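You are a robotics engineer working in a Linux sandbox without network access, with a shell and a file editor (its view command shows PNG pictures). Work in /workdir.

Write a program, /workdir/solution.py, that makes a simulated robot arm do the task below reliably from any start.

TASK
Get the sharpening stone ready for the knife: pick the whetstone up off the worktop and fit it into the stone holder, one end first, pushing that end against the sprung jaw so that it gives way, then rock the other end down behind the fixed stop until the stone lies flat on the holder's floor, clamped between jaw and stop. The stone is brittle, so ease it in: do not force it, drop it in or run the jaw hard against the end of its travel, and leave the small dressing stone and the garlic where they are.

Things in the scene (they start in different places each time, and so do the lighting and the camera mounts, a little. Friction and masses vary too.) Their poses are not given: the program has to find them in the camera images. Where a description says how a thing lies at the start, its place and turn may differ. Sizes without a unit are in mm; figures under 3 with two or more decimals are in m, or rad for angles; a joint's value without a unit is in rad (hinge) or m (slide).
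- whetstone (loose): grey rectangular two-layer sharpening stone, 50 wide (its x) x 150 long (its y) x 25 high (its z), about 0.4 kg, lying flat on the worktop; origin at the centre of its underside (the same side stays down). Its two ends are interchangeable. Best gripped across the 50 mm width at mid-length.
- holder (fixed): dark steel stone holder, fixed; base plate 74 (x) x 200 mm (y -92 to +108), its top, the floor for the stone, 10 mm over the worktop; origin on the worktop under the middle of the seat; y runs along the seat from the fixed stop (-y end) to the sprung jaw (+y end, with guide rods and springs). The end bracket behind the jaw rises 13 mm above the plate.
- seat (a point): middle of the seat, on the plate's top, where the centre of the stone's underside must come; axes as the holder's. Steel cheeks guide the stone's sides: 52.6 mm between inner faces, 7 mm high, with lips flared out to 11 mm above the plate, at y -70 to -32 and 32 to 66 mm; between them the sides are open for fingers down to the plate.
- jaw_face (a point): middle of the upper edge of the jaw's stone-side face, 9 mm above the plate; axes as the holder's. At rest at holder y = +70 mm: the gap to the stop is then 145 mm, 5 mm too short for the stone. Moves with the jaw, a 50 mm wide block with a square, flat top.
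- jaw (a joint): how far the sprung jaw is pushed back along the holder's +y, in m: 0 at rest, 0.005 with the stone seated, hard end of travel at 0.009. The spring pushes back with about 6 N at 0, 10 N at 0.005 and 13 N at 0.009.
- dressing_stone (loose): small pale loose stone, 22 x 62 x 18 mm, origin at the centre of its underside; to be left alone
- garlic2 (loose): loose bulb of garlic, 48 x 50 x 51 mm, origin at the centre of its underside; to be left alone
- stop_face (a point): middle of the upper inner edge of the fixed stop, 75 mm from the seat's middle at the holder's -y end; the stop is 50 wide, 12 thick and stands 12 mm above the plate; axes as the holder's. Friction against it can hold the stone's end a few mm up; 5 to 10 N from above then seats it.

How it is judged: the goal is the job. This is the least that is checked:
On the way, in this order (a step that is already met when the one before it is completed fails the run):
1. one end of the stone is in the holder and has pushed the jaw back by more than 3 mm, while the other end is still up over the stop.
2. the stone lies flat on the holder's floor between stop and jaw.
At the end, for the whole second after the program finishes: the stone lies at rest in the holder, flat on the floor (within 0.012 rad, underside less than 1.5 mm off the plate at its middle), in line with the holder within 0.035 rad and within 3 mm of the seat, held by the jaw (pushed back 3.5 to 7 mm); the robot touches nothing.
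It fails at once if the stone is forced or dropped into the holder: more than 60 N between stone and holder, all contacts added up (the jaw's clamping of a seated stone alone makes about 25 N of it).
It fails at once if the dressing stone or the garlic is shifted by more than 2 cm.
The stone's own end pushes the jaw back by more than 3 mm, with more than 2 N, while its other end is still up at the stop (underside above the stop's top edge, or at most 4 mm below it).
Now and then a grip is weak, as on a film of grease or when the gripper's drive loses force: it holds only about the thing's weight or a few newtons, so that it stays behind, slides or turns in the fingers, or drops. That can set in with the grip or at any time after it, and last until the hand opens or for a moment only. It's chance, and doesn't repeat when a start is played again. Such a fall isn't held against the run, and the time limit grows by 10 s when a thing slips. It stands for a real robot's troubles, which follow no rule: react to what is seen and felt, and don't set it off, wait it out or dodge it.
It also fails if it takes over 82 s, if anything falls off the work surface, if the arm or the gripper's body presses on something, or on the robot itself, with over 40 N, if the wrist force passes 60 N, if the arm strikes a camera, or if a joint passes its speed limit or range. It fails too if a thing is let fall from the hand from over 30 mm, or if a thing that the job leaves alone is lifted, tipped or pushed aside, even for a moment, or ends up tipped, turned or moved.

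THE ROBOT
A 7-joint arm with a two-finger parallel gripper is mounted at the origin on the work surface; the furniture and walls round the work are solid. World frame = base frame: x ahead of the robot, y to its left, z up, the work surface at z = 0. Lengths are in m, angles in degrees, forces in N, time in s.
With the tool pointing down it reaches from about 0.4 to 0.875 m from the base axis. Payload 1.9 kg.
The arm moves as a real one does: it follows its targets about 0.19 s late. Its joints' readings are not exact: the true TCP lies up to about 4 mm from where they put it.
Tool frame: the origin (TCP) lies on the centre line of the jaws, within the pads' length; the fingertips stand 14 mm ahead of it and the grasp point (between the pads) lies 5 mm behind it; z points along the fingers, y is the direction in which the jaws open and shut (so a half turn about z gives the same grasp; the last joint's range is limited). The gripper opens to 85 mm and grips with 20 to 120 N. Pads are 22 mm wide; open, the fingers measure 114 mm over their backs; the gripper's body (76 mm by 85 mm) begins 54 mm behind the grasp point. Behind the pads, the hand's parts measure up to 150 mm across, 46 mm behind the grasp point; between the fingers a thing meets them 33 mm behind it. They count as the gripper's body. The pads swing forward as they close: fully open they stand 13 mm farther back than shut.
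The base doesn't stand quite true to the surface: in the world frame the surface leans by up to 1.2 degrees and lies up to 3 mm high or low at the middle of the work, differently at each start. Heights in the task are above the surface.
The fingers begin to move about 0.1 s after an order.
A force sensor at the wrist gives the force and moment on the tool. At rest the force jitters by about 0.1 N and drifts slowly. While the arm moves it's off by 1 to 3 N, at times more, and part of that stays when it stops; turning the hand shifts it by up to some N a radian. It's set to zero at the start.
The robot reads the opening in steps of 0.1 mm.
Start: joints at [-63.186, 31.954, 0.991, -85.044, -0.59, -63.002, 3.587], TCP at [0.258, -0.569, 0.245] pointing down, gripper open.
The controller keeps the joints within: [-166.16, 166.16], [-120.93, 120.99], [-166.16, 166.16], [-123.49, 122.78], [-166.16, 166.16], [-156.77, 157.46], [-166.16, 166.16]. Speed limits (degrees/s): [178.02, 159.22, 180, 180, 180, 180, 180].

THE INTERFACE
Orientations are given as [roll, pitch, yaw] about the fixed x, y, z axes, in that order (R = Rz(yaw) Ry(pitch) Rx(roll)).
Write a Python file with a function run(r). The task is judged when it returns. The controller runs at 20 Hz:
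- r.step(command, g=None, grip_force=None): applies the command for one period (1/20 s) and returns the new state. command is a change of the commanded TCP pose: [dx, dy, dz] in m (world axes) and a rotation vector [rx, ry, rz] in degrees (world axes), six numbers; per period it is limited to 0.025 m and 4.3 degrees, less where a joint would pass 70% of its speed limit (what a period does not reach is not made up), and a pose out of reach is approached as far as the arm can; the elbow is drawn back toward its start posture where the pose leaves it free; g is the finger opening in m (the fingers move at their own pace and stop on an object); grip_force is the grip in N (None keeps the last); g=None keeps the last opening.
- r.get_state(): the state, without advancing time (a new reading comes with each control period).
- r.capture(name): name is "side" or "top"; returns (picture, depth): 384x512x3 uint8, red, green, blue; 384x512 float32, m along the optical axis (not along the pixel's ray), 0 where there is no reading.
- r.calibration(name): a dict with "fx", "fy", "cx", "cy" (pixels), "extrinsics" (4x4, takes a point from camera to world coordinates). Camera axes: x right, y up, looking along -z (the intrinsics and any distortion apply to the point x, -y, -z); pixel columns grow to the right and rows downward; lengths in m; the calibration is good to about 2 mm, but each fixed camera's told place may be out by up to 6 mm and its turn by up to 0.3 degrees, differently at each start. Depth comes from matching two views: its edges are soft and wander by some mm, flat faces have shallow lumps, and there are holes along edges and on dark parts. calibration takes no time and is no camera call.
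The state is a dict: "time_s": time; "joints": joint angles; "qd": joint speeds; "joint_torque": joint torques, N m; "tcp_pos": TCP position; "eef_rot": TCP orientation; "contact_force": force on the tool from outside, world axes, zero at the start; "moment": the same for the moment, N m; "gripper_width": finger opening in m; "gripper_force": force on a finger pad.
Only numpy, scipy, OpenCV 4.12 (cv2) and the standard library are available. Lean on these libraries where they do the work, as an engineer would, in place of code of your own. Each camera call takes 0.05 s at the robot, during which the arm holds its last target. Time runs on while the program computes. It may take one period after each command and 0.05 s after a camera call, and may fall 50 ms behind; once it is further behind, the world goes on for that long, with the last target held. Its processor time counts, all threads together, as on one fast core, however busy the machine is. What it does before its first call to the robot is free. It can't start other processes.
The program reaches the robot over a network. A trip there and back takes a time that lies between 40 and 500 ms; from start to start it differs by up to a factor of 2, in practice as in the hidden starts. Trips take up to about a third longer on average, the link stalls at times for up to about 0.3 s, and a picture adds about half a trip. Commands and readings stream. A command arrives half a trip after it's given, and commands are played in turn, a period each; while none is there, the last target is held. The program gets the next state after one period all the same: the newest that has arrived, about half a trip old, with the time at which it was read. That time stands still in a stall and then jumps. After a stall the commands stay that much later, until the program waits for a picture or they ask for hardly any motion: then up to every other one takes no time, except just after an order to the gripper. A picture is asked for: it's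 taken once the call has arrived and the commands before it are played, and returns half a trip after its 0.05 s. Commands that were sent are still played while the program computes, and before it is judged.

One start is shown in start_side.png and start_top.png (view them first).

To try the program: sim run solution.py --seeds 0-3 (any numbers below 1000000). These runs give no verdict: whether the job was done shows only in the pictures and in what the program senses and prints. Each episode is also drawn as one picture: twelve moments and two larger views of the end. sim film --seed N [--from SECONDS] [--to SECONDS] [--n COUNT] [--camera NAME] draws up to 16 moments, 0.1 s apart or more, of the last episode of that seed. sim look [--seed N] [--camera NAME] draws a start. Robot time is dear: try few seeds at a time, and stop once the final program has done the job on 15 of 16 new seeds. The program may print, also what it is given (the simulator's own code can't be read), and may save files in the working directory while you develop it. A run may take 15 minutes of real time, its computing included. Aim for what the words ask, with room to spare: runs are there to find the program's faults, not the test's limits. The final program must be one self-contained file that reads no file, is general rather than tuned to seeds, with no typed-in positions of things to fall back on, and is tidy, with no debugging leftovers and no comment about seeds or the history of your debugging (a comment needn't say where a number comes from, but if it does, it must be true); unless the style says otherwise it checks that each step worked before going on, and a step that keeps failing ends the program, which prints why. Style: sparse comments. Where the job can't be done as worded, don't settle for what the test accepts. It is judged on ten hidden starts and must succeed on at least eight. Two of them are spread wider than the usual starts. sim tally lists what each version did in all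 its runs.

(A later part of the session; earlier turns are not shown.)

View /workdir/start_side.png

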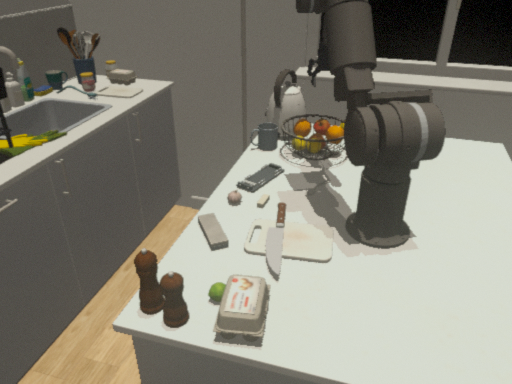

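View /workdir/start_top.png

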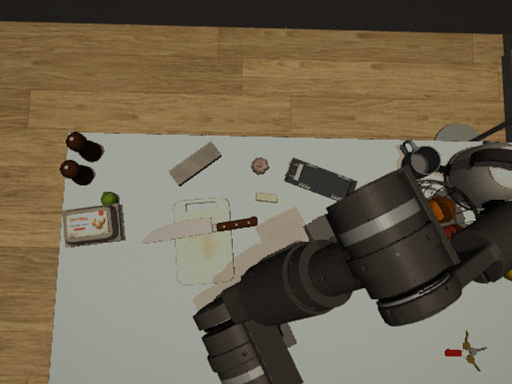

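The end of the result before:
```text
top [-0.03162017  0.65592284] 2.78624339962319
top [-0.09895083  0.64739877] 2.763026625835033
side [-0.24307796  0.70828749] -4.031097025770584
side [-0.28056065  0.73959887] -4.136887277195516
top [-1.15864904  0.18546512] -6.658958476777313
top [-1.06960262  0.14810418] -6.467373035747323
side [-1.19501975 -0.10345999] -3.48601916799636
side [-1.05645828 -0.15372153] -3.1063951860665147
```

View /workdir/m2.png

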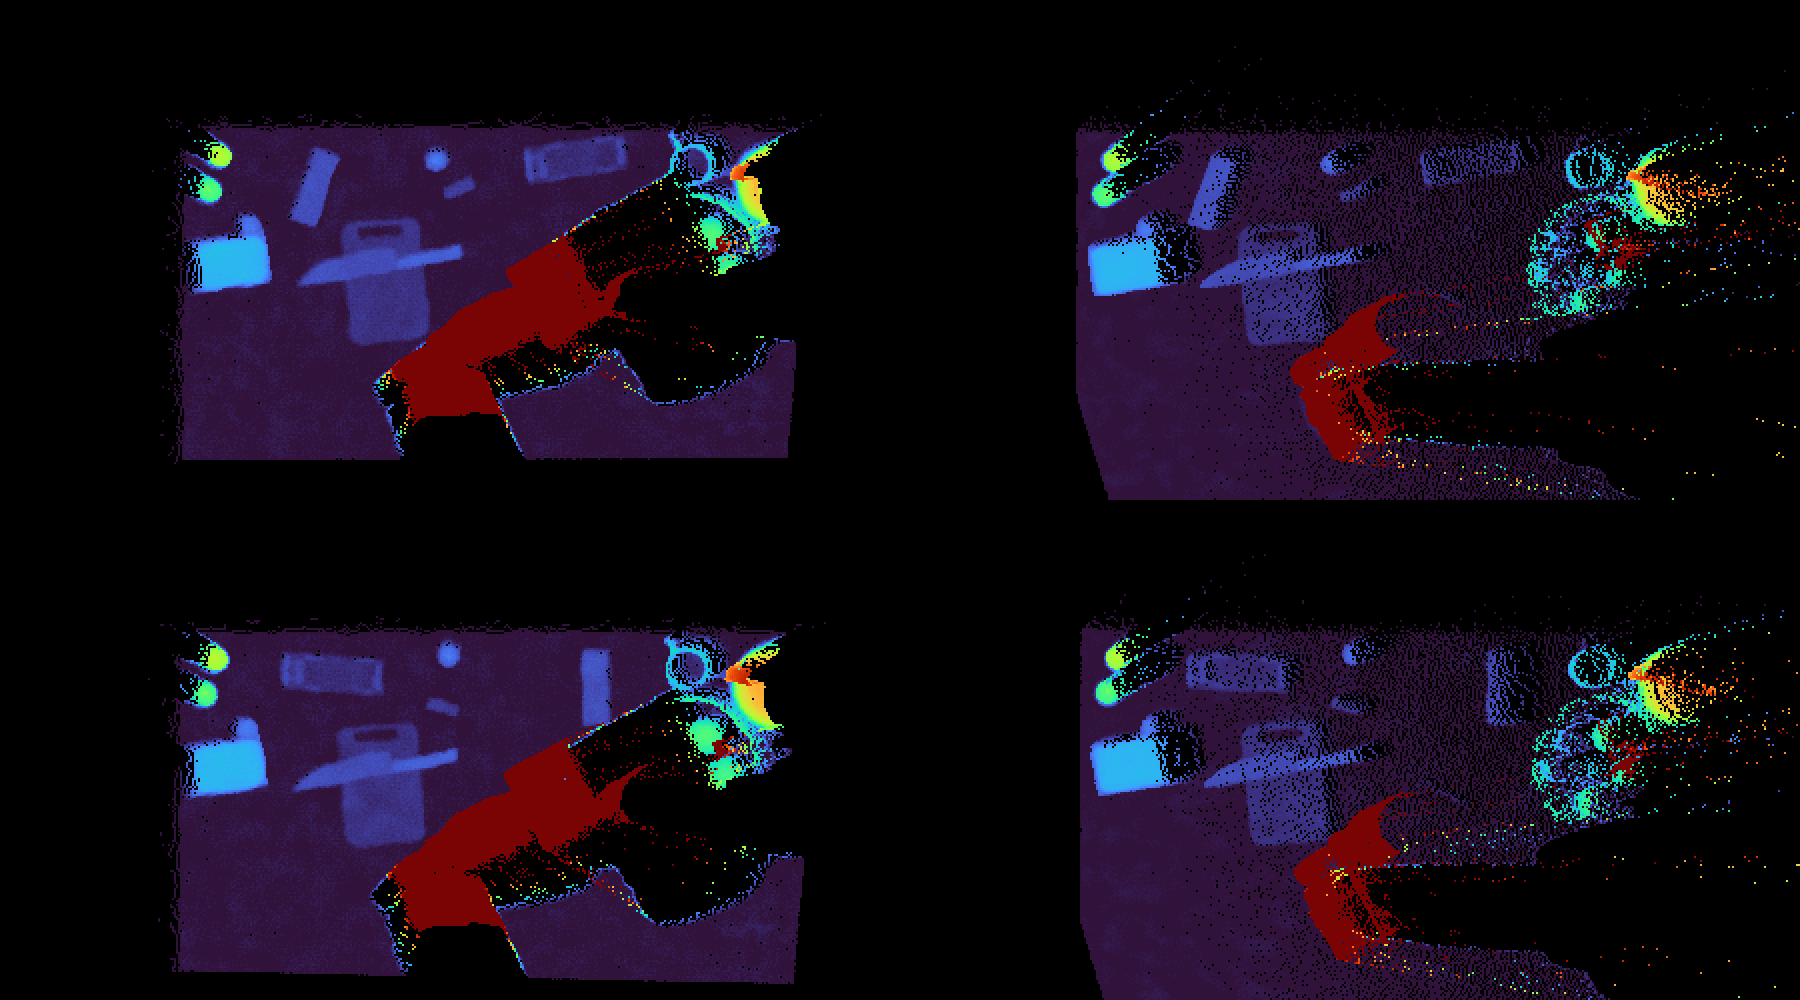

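```bash
cd /workdir; cat > p1.py <<'E'
"""Pick up the whetstone and ease it into its spring-jaw holder, jaw end first."""
import cv2
import numpy as np
from scipy.ndimage import map_coordinates
from scipy.optimize import minimize
from scipy.spatial.transform import Rotation

cv2.setNumThreads(1)

MM = 0.001
PERIOD = 0.05


def box(x0, x1, y0, y1, z0, z1):
    return np.array([[x0, y0, z0], [x1, y1, z1]]) * MM


STONE = box(-25, 25, -75, 75, 0, 25)
PLATE = box(-37, 37, -92, 108, 0, 10)
STOP = box(-25, 25, -87, -75, 10, 22)
JAW = box(-25, 25, 70, 84, 10, 19)
BRACKET = box(-30, 30, 100, 108, 10, 23)
CHEEKS = [box(*x, *y, 10, 20) for x in ((-33, -27), (27, 33)) for y in ((-70, -32), (32, 66))]
HOLDER = [PLATE, STOP, JAW, BRACKET] + CHEEKS
HAND = [box(-60, 60, -18, 18, 0, 60), box(-70, 70, -42, 42, 48, 300)]

WORK_CENTRE = np.array([0.45, 0.0, 0.0])
CELL = 3 * MM
MAP_X = np.arange(0.15, 0.75, CELL)
MAP_Y = np.arange(-0.6, 0.6, CELL)


class Failure(Exception):
    """A step did not work."""


# ---------------------------------------------------------------- geometry

def pose(xyz=(0, 0, 0), rotvec=(0, 0, 0)):
    T = np.eye(4)
    T[:3, :3] = Rotation.from_rotvec(rotvec).as_matrix()
    T[:3, 3] = xyz
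    return T


def apply(T, points):
    return np.asarray(points) @ T[:3, :3].T + T[:3, 3]


def inv(T):
    return np.linalg.inv(T)


def turn_between(A, B):
    return Rotation.from_matrix(B[:3, :3] @ A[:3, :3].T).as_rotvec()


def heading(T):
    return np.arctan2(T[1, 0], T[0, 0])


def wrap(angle):
    return (angle + np.pi) % (2 * np.pi) - np.pi


def fit_plane(points, tolerances):
    """Robust fit of z = a x + b y + c; returns the plane as a pose over the origin."""
    A = np.c_[points[:, :2], np.ones(len(points))]
    keep = np.ones(len(points), bool)
    for tolerance in tolerances:
        coef = np.linalg.lstsq(A[keep], points[keep, 2], rcond=None)[0]
        keep = np.abs(A @ coef - points[:, 2]) < tolerance
    return pose((0, 0, coef[2]), (np.arctan(coef[1]), -np.arctan(coef[0]), 0))


def hidden(points, eye, boxes):
    """Which points have one of the boxes between them and the eye."""
    rays = eye - points
    rays /= np.linalg.norm(rays, axis=1, keepdims=True)
    blocked = np.zeros(len(points), bool)
    for b in boxes:
        t = (b[:, None, :] - points) / (rays + 1e-12)
        blocked |= t.max(0).min(1) > np.maximum(t.min(0).max(1), 0) + 0.2 * MM
    return blocked


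# ---------------------------------------------------------------- vision

class View:
    """Several frames from one camera, averaged."""

    def __init__(self, r, name, frames, camera_pose=None):
        self.cal = r.calibration(name)
        self.pose = np.array(self.cal["extrinsics"]) if camera_pose is None else camera_pose
        images, depths = map(np.array, zip(*(r.capture(name) for _ in range(frames))))
        self.image = images.mean(0, dtype=np.float32)
        count = (depths > 0).sum(0)
        self.depth = depths.sum(0) / np.maximum(count, 1)

    def points(self):
        c = self.cal
        v, u = np.nonzero(self.depth > 0)
        d = self.depth[v, u]
        return apply(self.pose, np.c_[(u - c["cx"]) / c["fx"] * d, (c["cy"] - v) / c["fy"] * d, -d])

    def project(self, points):
        c = self.cal
        p = apply(inv(self.pose), points)
        return np.stack([c["cx"] - c["fx"] * p[..., 0] / p[..., 2],
                         c["cy"] + c["fy"] * p[..., 1] / p[..., 2]], -1)

    def worktop(self):
        p = self.points()[::3] - WORK_CENTRE
        p = p[(np.abs(p) < (0.45, 0.6, 0.03)).all(1)]
        return pose(WORK_CENTRE) @ fit_plane(p, np.array([12, 8, 5, 4, 4]) * MM)

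    def height_map(self):
        """Heights over the worktop on the map grid; cells that are not seen are NaN."""
        p = self.points()
        ij = np.rint((p[:, :2] - (MAP_X[0], MAP_Y[0])) / CELL).astype(int)
        shape = (len(MAP_X), len(MAP_Y))
        ok = ((ij >= 0) & (ij < shape)).all(1) & (p[:, 2] > -0.02) & (p[:, 2] < 0.2)
        cells = np.ravel_multi_index(ij[ok].T, shape)
        total, count = (
            cv2.GaussianBlur(np.bincount(cells, w, np.prod(shape)).reshape(shape), (0, 0), 0.7)
            for w in (p[ok, 2], np.ones(len(cells))))
        return np.where(count > 0.03, total / np.maximum(count, 0.03), np.nan)


def match_shape(heights, boxes, turn):
    """Planar pose at which the boxes best explain the height map, and the rms misfit."""
    lo, hi = boxes[0][0, :2] - 12 * MM, boxes[0][1, :2] + 12 * MM
    half = int(np.hypot(*np.maximum(-lo, hi)) / CELL) + 1
    grid = np.stack(np.mgrid[-half:half + 1, -half:half + 1], -1) * CELL
    image = np.clip(np.nan_to_num(heights) / MM, -5, 45).astype(np.float32)
    image = np.pad(image, half)
    best = (np.inf, None)
    for yaw in np.radians(np.arange(0, turn, 5)):
        local = grid @ pose(rotvec=(0, 0, yaw))[:2, :2]
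        model = np.zeros(grid.shape[:2], np.float32)
        for b in boxes:
            model[((local > b[0, :2]) & (local < b[1, :2])).all(-1)] = b[1, 2] / MM
        model = cv2.GaussianBlur(model, (0, 0), 1.0)
        mask = ((local > lo) & (local < hi)).all(-1).astype(np.float32)
        cost = cv2.matchTemplate(image, model, cv2.TM_SQDIFF, mask=mask) / mask.sum()
        value, _, (j, i), _ = cv2.minMaxLoc(cost)
        if value < best[0]:
            best = (value, pose((MAP_X[i], MAP_Y[j], 0), (0, 0, yaw)))
    return best[1], np.sqrt(max(best[0], 0)) * MM


def visible_edges(boxes, occluders, eye):
    """Short pieces of the boxes' edges that the eye sees, as (piece, sample, xyz)."""
    pieces = []
    for b in boxes:
        for axis in range(3):
            count = max(1, round((b[1, axis] - b[0, axis]) / (15 * MM)))
            along = np.linspace(*b[:, axis], 6 * count + 2)[1:-1]
            for i, j in np.ndindex(2, 2):
                line = np.empty((len(along), 3))
                line[:, axis], line[:, axis - 1], line[:, axis - 2] = along, b[i, axis - 1], b[j, axis - 2]
                pieces.extend(line.reshape(count, 6, 3))
    pieces = np.array(pieces)
    return pieces[~hidden(pieces.reshape(-1, 3), eye, occluders).reshape(-1, 6).any(1)]


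def fit_edges(view, start, boxes, occluders, freedoms, reach):
    """Refine a pose so that the boxes' edges lie on the picture's edges.

    Each row of freedoms is one search step (translation, rotation) in the object's frame;
    reach gives the number of steps searched to either side.
    """
    zoom = 4
    pieces = visible_edges(boxes, occluders, apply(inv(start), view.pose[:3, 3]))
    uv = view.project(apply(start, pieces))
    corner = np.maximum(uv.min((0, 1)).astype(int) - 12, 0)
    end = uv.max((0, 1)).astype(int) + 12
    crop = np.sqrt(view.image[corner[1]:end[1], corner[0]:end[0]].mean(-1))
    crop = cv2.resize(crop, None, fx=zoom, fy=zoom, interpolation=cv2.INTER_CUBIC)
    du, dv = (cv2.Sobel(crop, cv2.CV_32F, *order) for order in ((1, 0), (0, 1)))
    along = uv[:, -1] - uv[:, 0]
    length = np.linalg.norm(along, axis=1)
    tangent = along / length[:, None]

    def moved(x):
        step = x @ freedoms
        return start @ pose(step[:3], step[3:])

    def cost(x):
        u, v = ((view.project(apply(moved(x), pieces)) - corner + 0.5) * zoom - 0.5).T
        gu, gv = (map_coordinates(g, (v, u), order=1).mean(0) for g in (du, dv))
        contrast = np.abs(gu * tangent[:, 1] - gv * tangent[:, 0])
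        return -np.sum(length * np.sqrt(contrast + 0.2)) / length.sum()

    grid = np.array(list(np.ndindex(*(2 * n + 1 for n in reach))), float) - reach
    x = min(grid, key=cost)
    simplex = np.vstack([x, x + 0.5 * np.eye(len(x))])
    return moved(minimize(cost, x, method="Nelder-Mead",
                          options={"initial_simplex": simplex, "xatol": 0.03, "fatol": 1.0}).x)
E
cat > t1.py <<'E'
from p1 import *
import pickle,glob,time
class Fake:
    def __init__(s,o): s.o=o; s.i=0
    def calibration(s,n): return s.o[n+'_cal']
    def capture(s,n): s.i+=1; return s.o[n][s.i%3]
def draw(view,T,boxes,occ,Z=8,T0=None):
    c=view.project(T[:3,3]).astype(int); o=np.maximum(c-[50,32],0)
    im=(255*(view.image[o[1]:o[1]+64,o[0]:o[0]+100,::-1]/255)**.7).astype('u1'); im=cv2.resize(im,None,fx=Z,fy=Z,interpolation=cv2.INTER_CUBIC)
    p=visible_edges(boxes,occ,apply(inv(T),view.pose[:3,3]))
    for q in (view.project(apply(T,p)).reshape(-1,2)-o+.5)*Z-.5: cv2.circle(im,tuple(np.rint(q).astype(int)),1,(0,0,255),-1)
    return im
def S(T): return '%s yaw %.2f'%(np.round(T[:3,3]*1e3,1),np.degrees(heading(T)))
if __name__=='__main__':
  rows=[]
  for f in sorted(glob.glob('d/cap*')):
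    r=Fake(pickle.load(open(f,'rb')))
    t=time.process_time()
    top,side=View(r,'top',3),View(r,'side',3)
    for v in (top,side): v.pose=pose(WORK_CENTRE)@inv(v.worktop())@v.pose
    H=top.height_map(); print(time.process_time()-t)
    st,e1=match_shape(H,[STONE],180); ho,e2=match_shape(H,HOLDER,360); print(time.process_time()-t,e1,e2)
    F=np.array([[2*MM,0,0,0,0,0],[0,2*MM,0,0,0,0],[0,0,0,0,0,.02]])
    h2=fit_edges(top,ho,[PLATE,STOP,JAW],HOLDER,F,(2,2,2)); s2=fit_edges(top,st,[STONE],[STONE],F,(2,2,2));print(time.process_time()-t)
    h3=fit_edges(side,h2,[PLATE,STOP,JAW],HOLDER,F[:2],(8,8)); s3=fit_edges(side,s2,[STONE],[STONE],F[:2],(8,8));print(time.process_time()-t)
    h4=fit_edges(side,h3,[PLATE,STOP,JAW],HOLDER,F,(1,1,1))
    for T in (ho,h2,h3,h4,st,s2,s3): print(S(T))
    rows.append(np.hstack([draw(top,h2,[PLATE,STOP,JAW],HOLDER),draw(side,h3,[PLATE,STOP,JAW],HOLDER)]))
    rows.append(np.hstack([draw(top,s2,[STONE],[STONE]),draw(side,s3,[STONE],[STONE])]))
  cv2.imwrite('m2.png',np.vstack(rows))
E
python3 t1.py
```

View /workdir/m2.png

```text
0.12801932900000002
1.060959566 0.002758796408314335 0.002211678855802997
1.092748658
1.1433440680000002
[ 483. -261.    0.] yaw 10.00
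[ 484.4 -259.1    0. ] yaw 8.87
[ 478.2 -250.8    0. ] yaw 8.87
[ 478.2 -250.8    0. ] yaw 9.04
[426. 270.   0.] yaw 70.00
[423.7 270.5   0. ] yaw 70.62
[417.1 275.4   0. ] yaw 70.62
0.12501699900000007
1.050332186 0.006044228302294981 0.002173260912107874
1.0790727269999998
1.127161026
[453. 225.   0.] yaw -5.00
[451.1 227.    0. ] yaw -3.71
[452.6 216.9   0. ] yaw -3.71
[452.6 217.    0. ] yaw -3.85
[ 429. -291.    0.] yaw 90.00
[ 424.  -290.4    0. ] yaw 91.32
[ 424.8 -299.2    0. ] yaw 91.32
```

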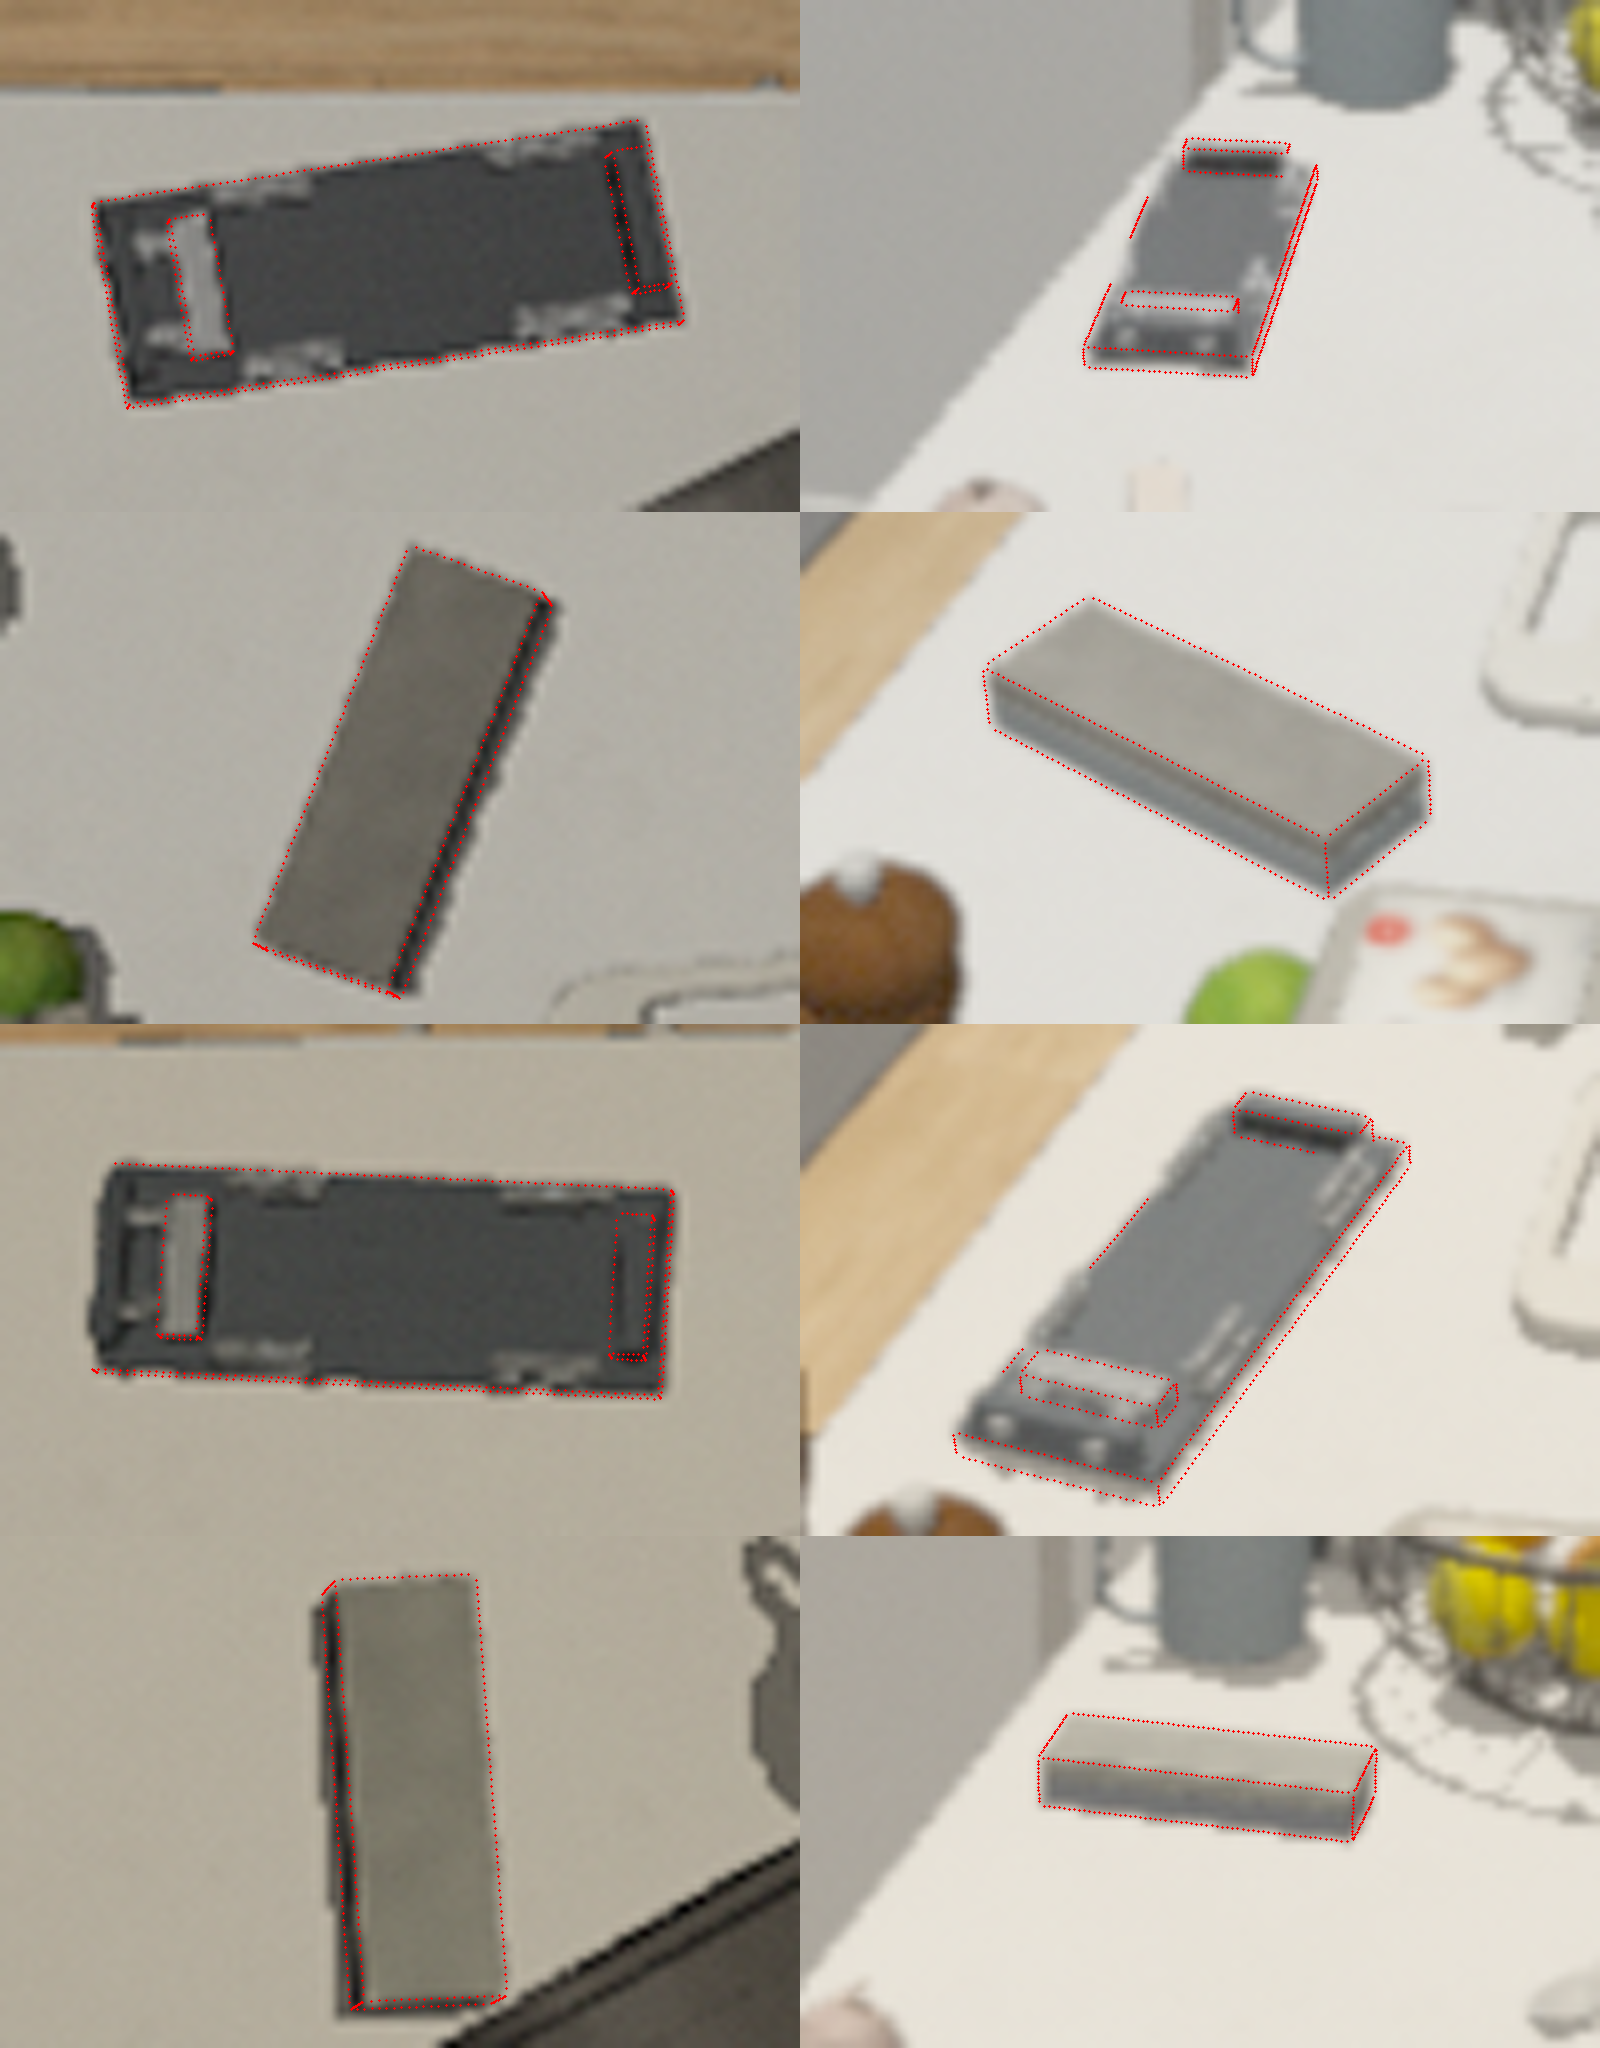

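```bash
cd /workdir; cat > logwrap.py <<'E'


import pickle as _pk, time as _tm, traceback as _tb
_LOG={'st':[],'cap':[],'mark':[],'cal':{}}
def mark(name,*v):
    _LOG['mark'].append((len(_LOG['st']),len(_LOG['cap']),name,v))
class _Rec:
    def __init__(s,r): s.r=r
    def step(s,c,g=None,grip_force=None):
        x=s.r.step(c,g,grip_force); _LOG['st'].append(dict(x,cmd=np.array(c),g=g)); return x
    def get_state(s): return s.r.get_state()
    def calibration(s,n): _LOG['cal'][n]=s.r.calibration(n); return _LOG['cal'][n]
    def capture(s,n):
        x=s.r.capture(n); _LOG['cap'].append((n,len(_LOG['st']),x)); return x
_run=run
def run(r):
    try: _run(_Rec(r))
    except Exception: print(_tb.format_exc())
    finally:
        f='d/log_%s.pkl'%str(round(_LOG['cal']['top']['extrinsics'][0][3]*1e6)); print('log',f)
        _pk.dump(_LOG,open(f,'wb'))
E
cat > e1.py <<'E'

def S(T): return '%s rv %s'%(np.round(T[:3,3]*1e3,1),np.round(Rotation.from_matrix(T[:3,:3]).as_euler('xyz',degrees=True),2))
class Arm:
    def __init__(s,r):
        s.r=r; s.state=r.get_state(); s.target=s.pose()
    def pose(s):
        return pose(s.state['tcp_pos'],Rotation.from_euler('xyz',s.state['eef_rot'],degrees=True).as_rotvec())
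    def step(s,T=None,g=None,f=None):
        T=s.target if T is None else T
        s.state=s.r.step(np.r_[T[:3,3]-s.target[:3,3],np.degrees(turn_between(s.target,T))],g,f); s.target=T
    def wait(s,t,**k):
        for _ in range(round(t/PERIOD)): s.step(**k)
    def move(s,T,v=.3,w=1.0):
        A=s.target; d=T[:3,3]-A[:3,3]; rv=turn_between(A,T)
        n=int(max(np.linalg.norm(d)/v*1.5,np.linalg.norm(rv)/w*1.5,.3)/PERIOD)+1
        for u in np.arange(1,n+1)/n:
            u=u*u*(3-2*u); P=pose(rotvec=rv*u)@A; P[:3,3]=A[:3,3]+d*u; s.step(P)
def run(r):
    a=Arm(r)
    a.move(pose((0,0,.08),(0,0,-.35))@a.target); a.wait(.4)
    top,side=View(r,'top',3),View(r,'side',3)
    W=[v.worktop() for v in (top,side)]
    table=pose((WORK_CENTRE[0],0,np.clip((W[0][2,3]+W[1][2,3])/2,-.004,.004)),np.mean([turn_between(np.eye(4),w) for w in W],0))@pose(-WORK_CENTRE)
    for v,w in zip((top,side),W): v.pose=pose(WORK_CENTRE)@inv(w)@v.pose
    H=top.height_map()
    st,e1=match_shape(H,[STONE],180); ho,e2=match_shape(H,HOLDER,360)
    F=np.array([[2*MM,0,0,0,0,0],[0,2*MM,0,0,0,0],[0,0,0,0,0,.02]])
    ho=fit_edges(top,ho,[PLATE,STOP,JAW],HOLDER,F,(2,2,2)); st=fit_edges(top,st,[STONE],[STONE],F,(2,2,2))
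    h3=fit_edges(side,ho,[PLATE,STOP,JAW],HOLDER,F[:2],(8,8))
    off=pose((h3[:3,3]-ho[:3,3])/2); ho=off@ho; st=off@st; side.pose=inv(off)@side.pose
    mark('scene',table,ho,st,side.pose); print(S(table),S(ho),S(st),S(off),sep='\n')
    G=np.eye(4); G[:3,:3]=[[0,1,0],[1,0,0],[0,0,-1]]; G[2,3]=.018
    flip=pose(rotvec=(0,0,np.pi))
    if abs(wrap(heading(ho@G)-np.arctan2(ho[1,3],ho[0,3])))>np.pi/2: G=flip@G
    if abs(wrap(heading(st@G)-np.arctan2(st[1,3],st[0,3])))>np.pi/2: st=st@flip
    T=table@st@G; up=lambda h:pose((0,0,h))
    P=up(.3)@T; a.move(P,.4); a.move(up(.05)@T); a.wait(.3); print(S(a.target),S(a.pose()))
    a.move(T,.08); mark('down'); a.wait(.4); mark('close'); a.wait(1.2,g=0,f=80); mark('lift')
    a.move(up(.085)@T,.15); a.wait(.5); mark('carry')
    def held(x,y,z,th): return table@ho@pose((x,y,.010+z),(-th,0,0))@pose((0,-.075,0))@G
    th=np.radians(8)
    a.move(held(0,.060,.07,th)); a.wait(.4); mark('hi',a.target,a.pose(),G); View(r,'side',2)
    a.move(held(0,.060,.022,th),.1); a.wait(.5); mark('lo',a.target,a.pose(),G); View(r,'side',2)
    a.wait(.5); f0=a.state['contact_force'].copy(); q=np.array([0,.060,.022]); R=(table@ho)[:3,:3]
    def go(d,n,lim):
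        for i in range(n):
            q[:]+=np.array(d)*MM; a.step(held(*q,th))
            if (R.T@(a.state['contact_force']-f0))@np.array(d)/np.linalg.norm(d)<-lim: break
        print(d,q*1e3,R.T@(a.state['contact_force']-f0)); mark('stop',q.copy()); a.wait(.6)
    mark('probe',f0); go((0,0,-.2),160,3)
    go((0,0,.2),10,100)
    go((.15,0,0),40,3); go((-.15,0,0),60,3); go((.15,0,0),14,100)
    go((0,0,-.2),80,3); go((0,0,.2),10,100)
    go((0,.2,0),100,3); go((0,.1,0),55,14)
    mark('end',a.target,a.pose(),G); View(r,'side',2)
E
cat p1.py e1.py logwrap.py > x.py; sim run x.py --seeds 0
```

```text
seed 0: ran (42.24 s, 0.87 s of it while the program computed)
  peaks (forces smoothed over 0.04 s; joint_speed as a share of its limit): {'wrist_N': 28.83, 'joint_speed': 0.65}
  printed:
    [ 0. -0.  1.] rv [0.68 0.17 0.  ]
    [ 481.2 -254.8    0. ] rv [0.   0.   8.87]
    [420.7 274.8   0. ] rv [ 0.   0.  70.6]
    [-3.1  4.2  0. ] rv [0. 0. 0.]
    [420.7 274.5  71. ] rv [-179.41    0.39  -19.4 ] [421.5 270.4  74.6] rv [-1.795e+02  8.000e-02 -1.935e+01]
    (0, 0, -0.2) [ 0.  60.  -2.4] [-0.2304361   0.06243475  5.23152037]
    (0, 0, 0.2) [ 0.  60.  -0.4] [-1.71987533 -0.18681577 15.6919162 ]
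    (0.15, 0, 0) [ 2.55 60.   -0.4 ] [-3.21838721 -0.24448822 16.06713295]
    (-0.15, 0, 0) [-3.3 60.  -0.4] [3.57346809e+00 1.06940473e-02 1.65104538e+01]
    (0.15, 0, 0) [-1.2 60.  -0.4] [ 7.25420124 -1.57530838 14.61689785]
    (0, 0, -0.2) [-1.2 60.  -0.6] [ 7.05628737 -1.62608569 14.57717369]
    (0, 0, 0.2) [-1.2 60.   1.4] [ 7.16694925 -1.66804214 14.82598112]
    (0, 0.2, 0) [-1.2 72.8  1.4] [-0.62917918 -3.44679862 -0.07502549]
    (0, 0.1, 0) [-1.2 78.3  1.4] [ -0.74929401 -10.05099604  -0.35148803]
    log d/log_199100.pkl
seed 0 drawn, picture: /workdir/pics/film_3_0.png
1 run
```

View /workdir/pics/film_3_0.png

```bash
cd /workdir; cat > pl.py <<'E'
import pickle,sys,numpy as np,cv2
from p1 import *
def plot(series,marks,t,fn,W=1800,h=210):
    im=np.full((h*len(series),W,3),255,'u1'); X=lambda x:((np.asarray(x)-t[0])/(t[-1]-t[0])*(W-70)+60).astype(int)
    for k,(name,Y) in enumerate(series):
        Y=np.asarray(Y).reshape(len(t),-1); lo,hi=np.nanmin(Y),np.nanmax(Y)+1e-6; y=lambda v:(k*h+h-10-(np.asarray(v)-lo)/(hi-lo)*(h-25)).astype(int)
        st=10**np.floor(np.log10((hi-lo)/3)); st*=[1,2,5][int(np.searchsorted([8,18],(hi-lo)/st))]
        for g in np.arange(np.ceil(lo/st)*st,hi,st): cv2.line(im,(60,int(y(g))),(W,int(y(g))),(225,)*3); cv2.putText(im,'%.4g'%round(g,6),(2,int(y(g))+4),0,.4,(0,0,0))
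        for j in range(Y.shape[1]): cv2.polylines(im,[np.c_[X(t),y(Y[:,j])].astype('i4')],False,[(0,0,255),(0,150,0),(255,0,0),(0,0,0)][j%4],1,cv2.LINE_AA)
        cv2.putText(im,name,(65,k*h+24),0,.5,(0,0,0)); cv2.line(im,(0,k*h),(W,k*h),(0,0,0))
    for s in range(int(t[0])+1,int(t[-1])+1): cv2.putText(im,str(s),(int(X(s))-5,len(im)-1),0,.4,(0,0,0))
    for i,(x,n) in enumerate(marks): cv2.line(im,(int(X(x)),0),(int(X(x)),len(im)),(200,150,200)); cv2.putText(im,n,(int(X(x)),10+12*(i%3)),0,.4,(150,0,150))
    cv2.imwrite(fn,im)
def load(f):
    L=pickle.load(open(f,'rb')); s=L['st']; A={k:np.array([x[k] for x in s]) for k in s[0] if k!='g'}
    return L,A
if __name__=='__main__':
    L,A=load(sys.argv[1]); t=A['time_s']; a,b=float(sys.argv[2]),float(sys.argv[3]); m=(t>=a)&(t<=b)
    sc=[x for x in L['mark'] if x[2]=='scene'][0][3]; Hh=sc[0]@sc[1]; R=Hh[:3,:3]
    p=apply(inv(Hh),A['tcp_pos'])*1e3; c=apply(inv(Hh),A['tcp_pos'][0]+np.cumsum(A['cmd'][:,:3],0))*1e3
    e=(Rotation.from_matrix(R.T)*Rotation.from_euler('xyz',A['eef_rot'],degrees=True)).as_matrix()
    ang=np.degrees(np.c_[e[:,1,2],e[:,0,2],e[:,1,1]])
    plot([('F holder',(A['contact_force']@R)[m]),('M',(A['moment']@R)[m])]+[('xyz'[i]+' meas/cmd',np.c_[p[:,i],c[:,i]][m]) for i in range(3)]+[('pitch roll yaw',ang[m]),('width,gf',np.c_[A['gripper_width']*1e3,A['gripper_force']][m])],[(t[min(x[0],len(t)-1)],x[2]) for x in L['mark'] if a<=t[min(x[0],len(t)-1)]<=b],t[m],'m2.png')
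E
python3 pl.py d/log_199100.pkl 0 22; cp m2.png m.png; python3 pl.py d/log_199100.pkl 20 45
```

View /workdir/m.png

View /workdir/m2.png

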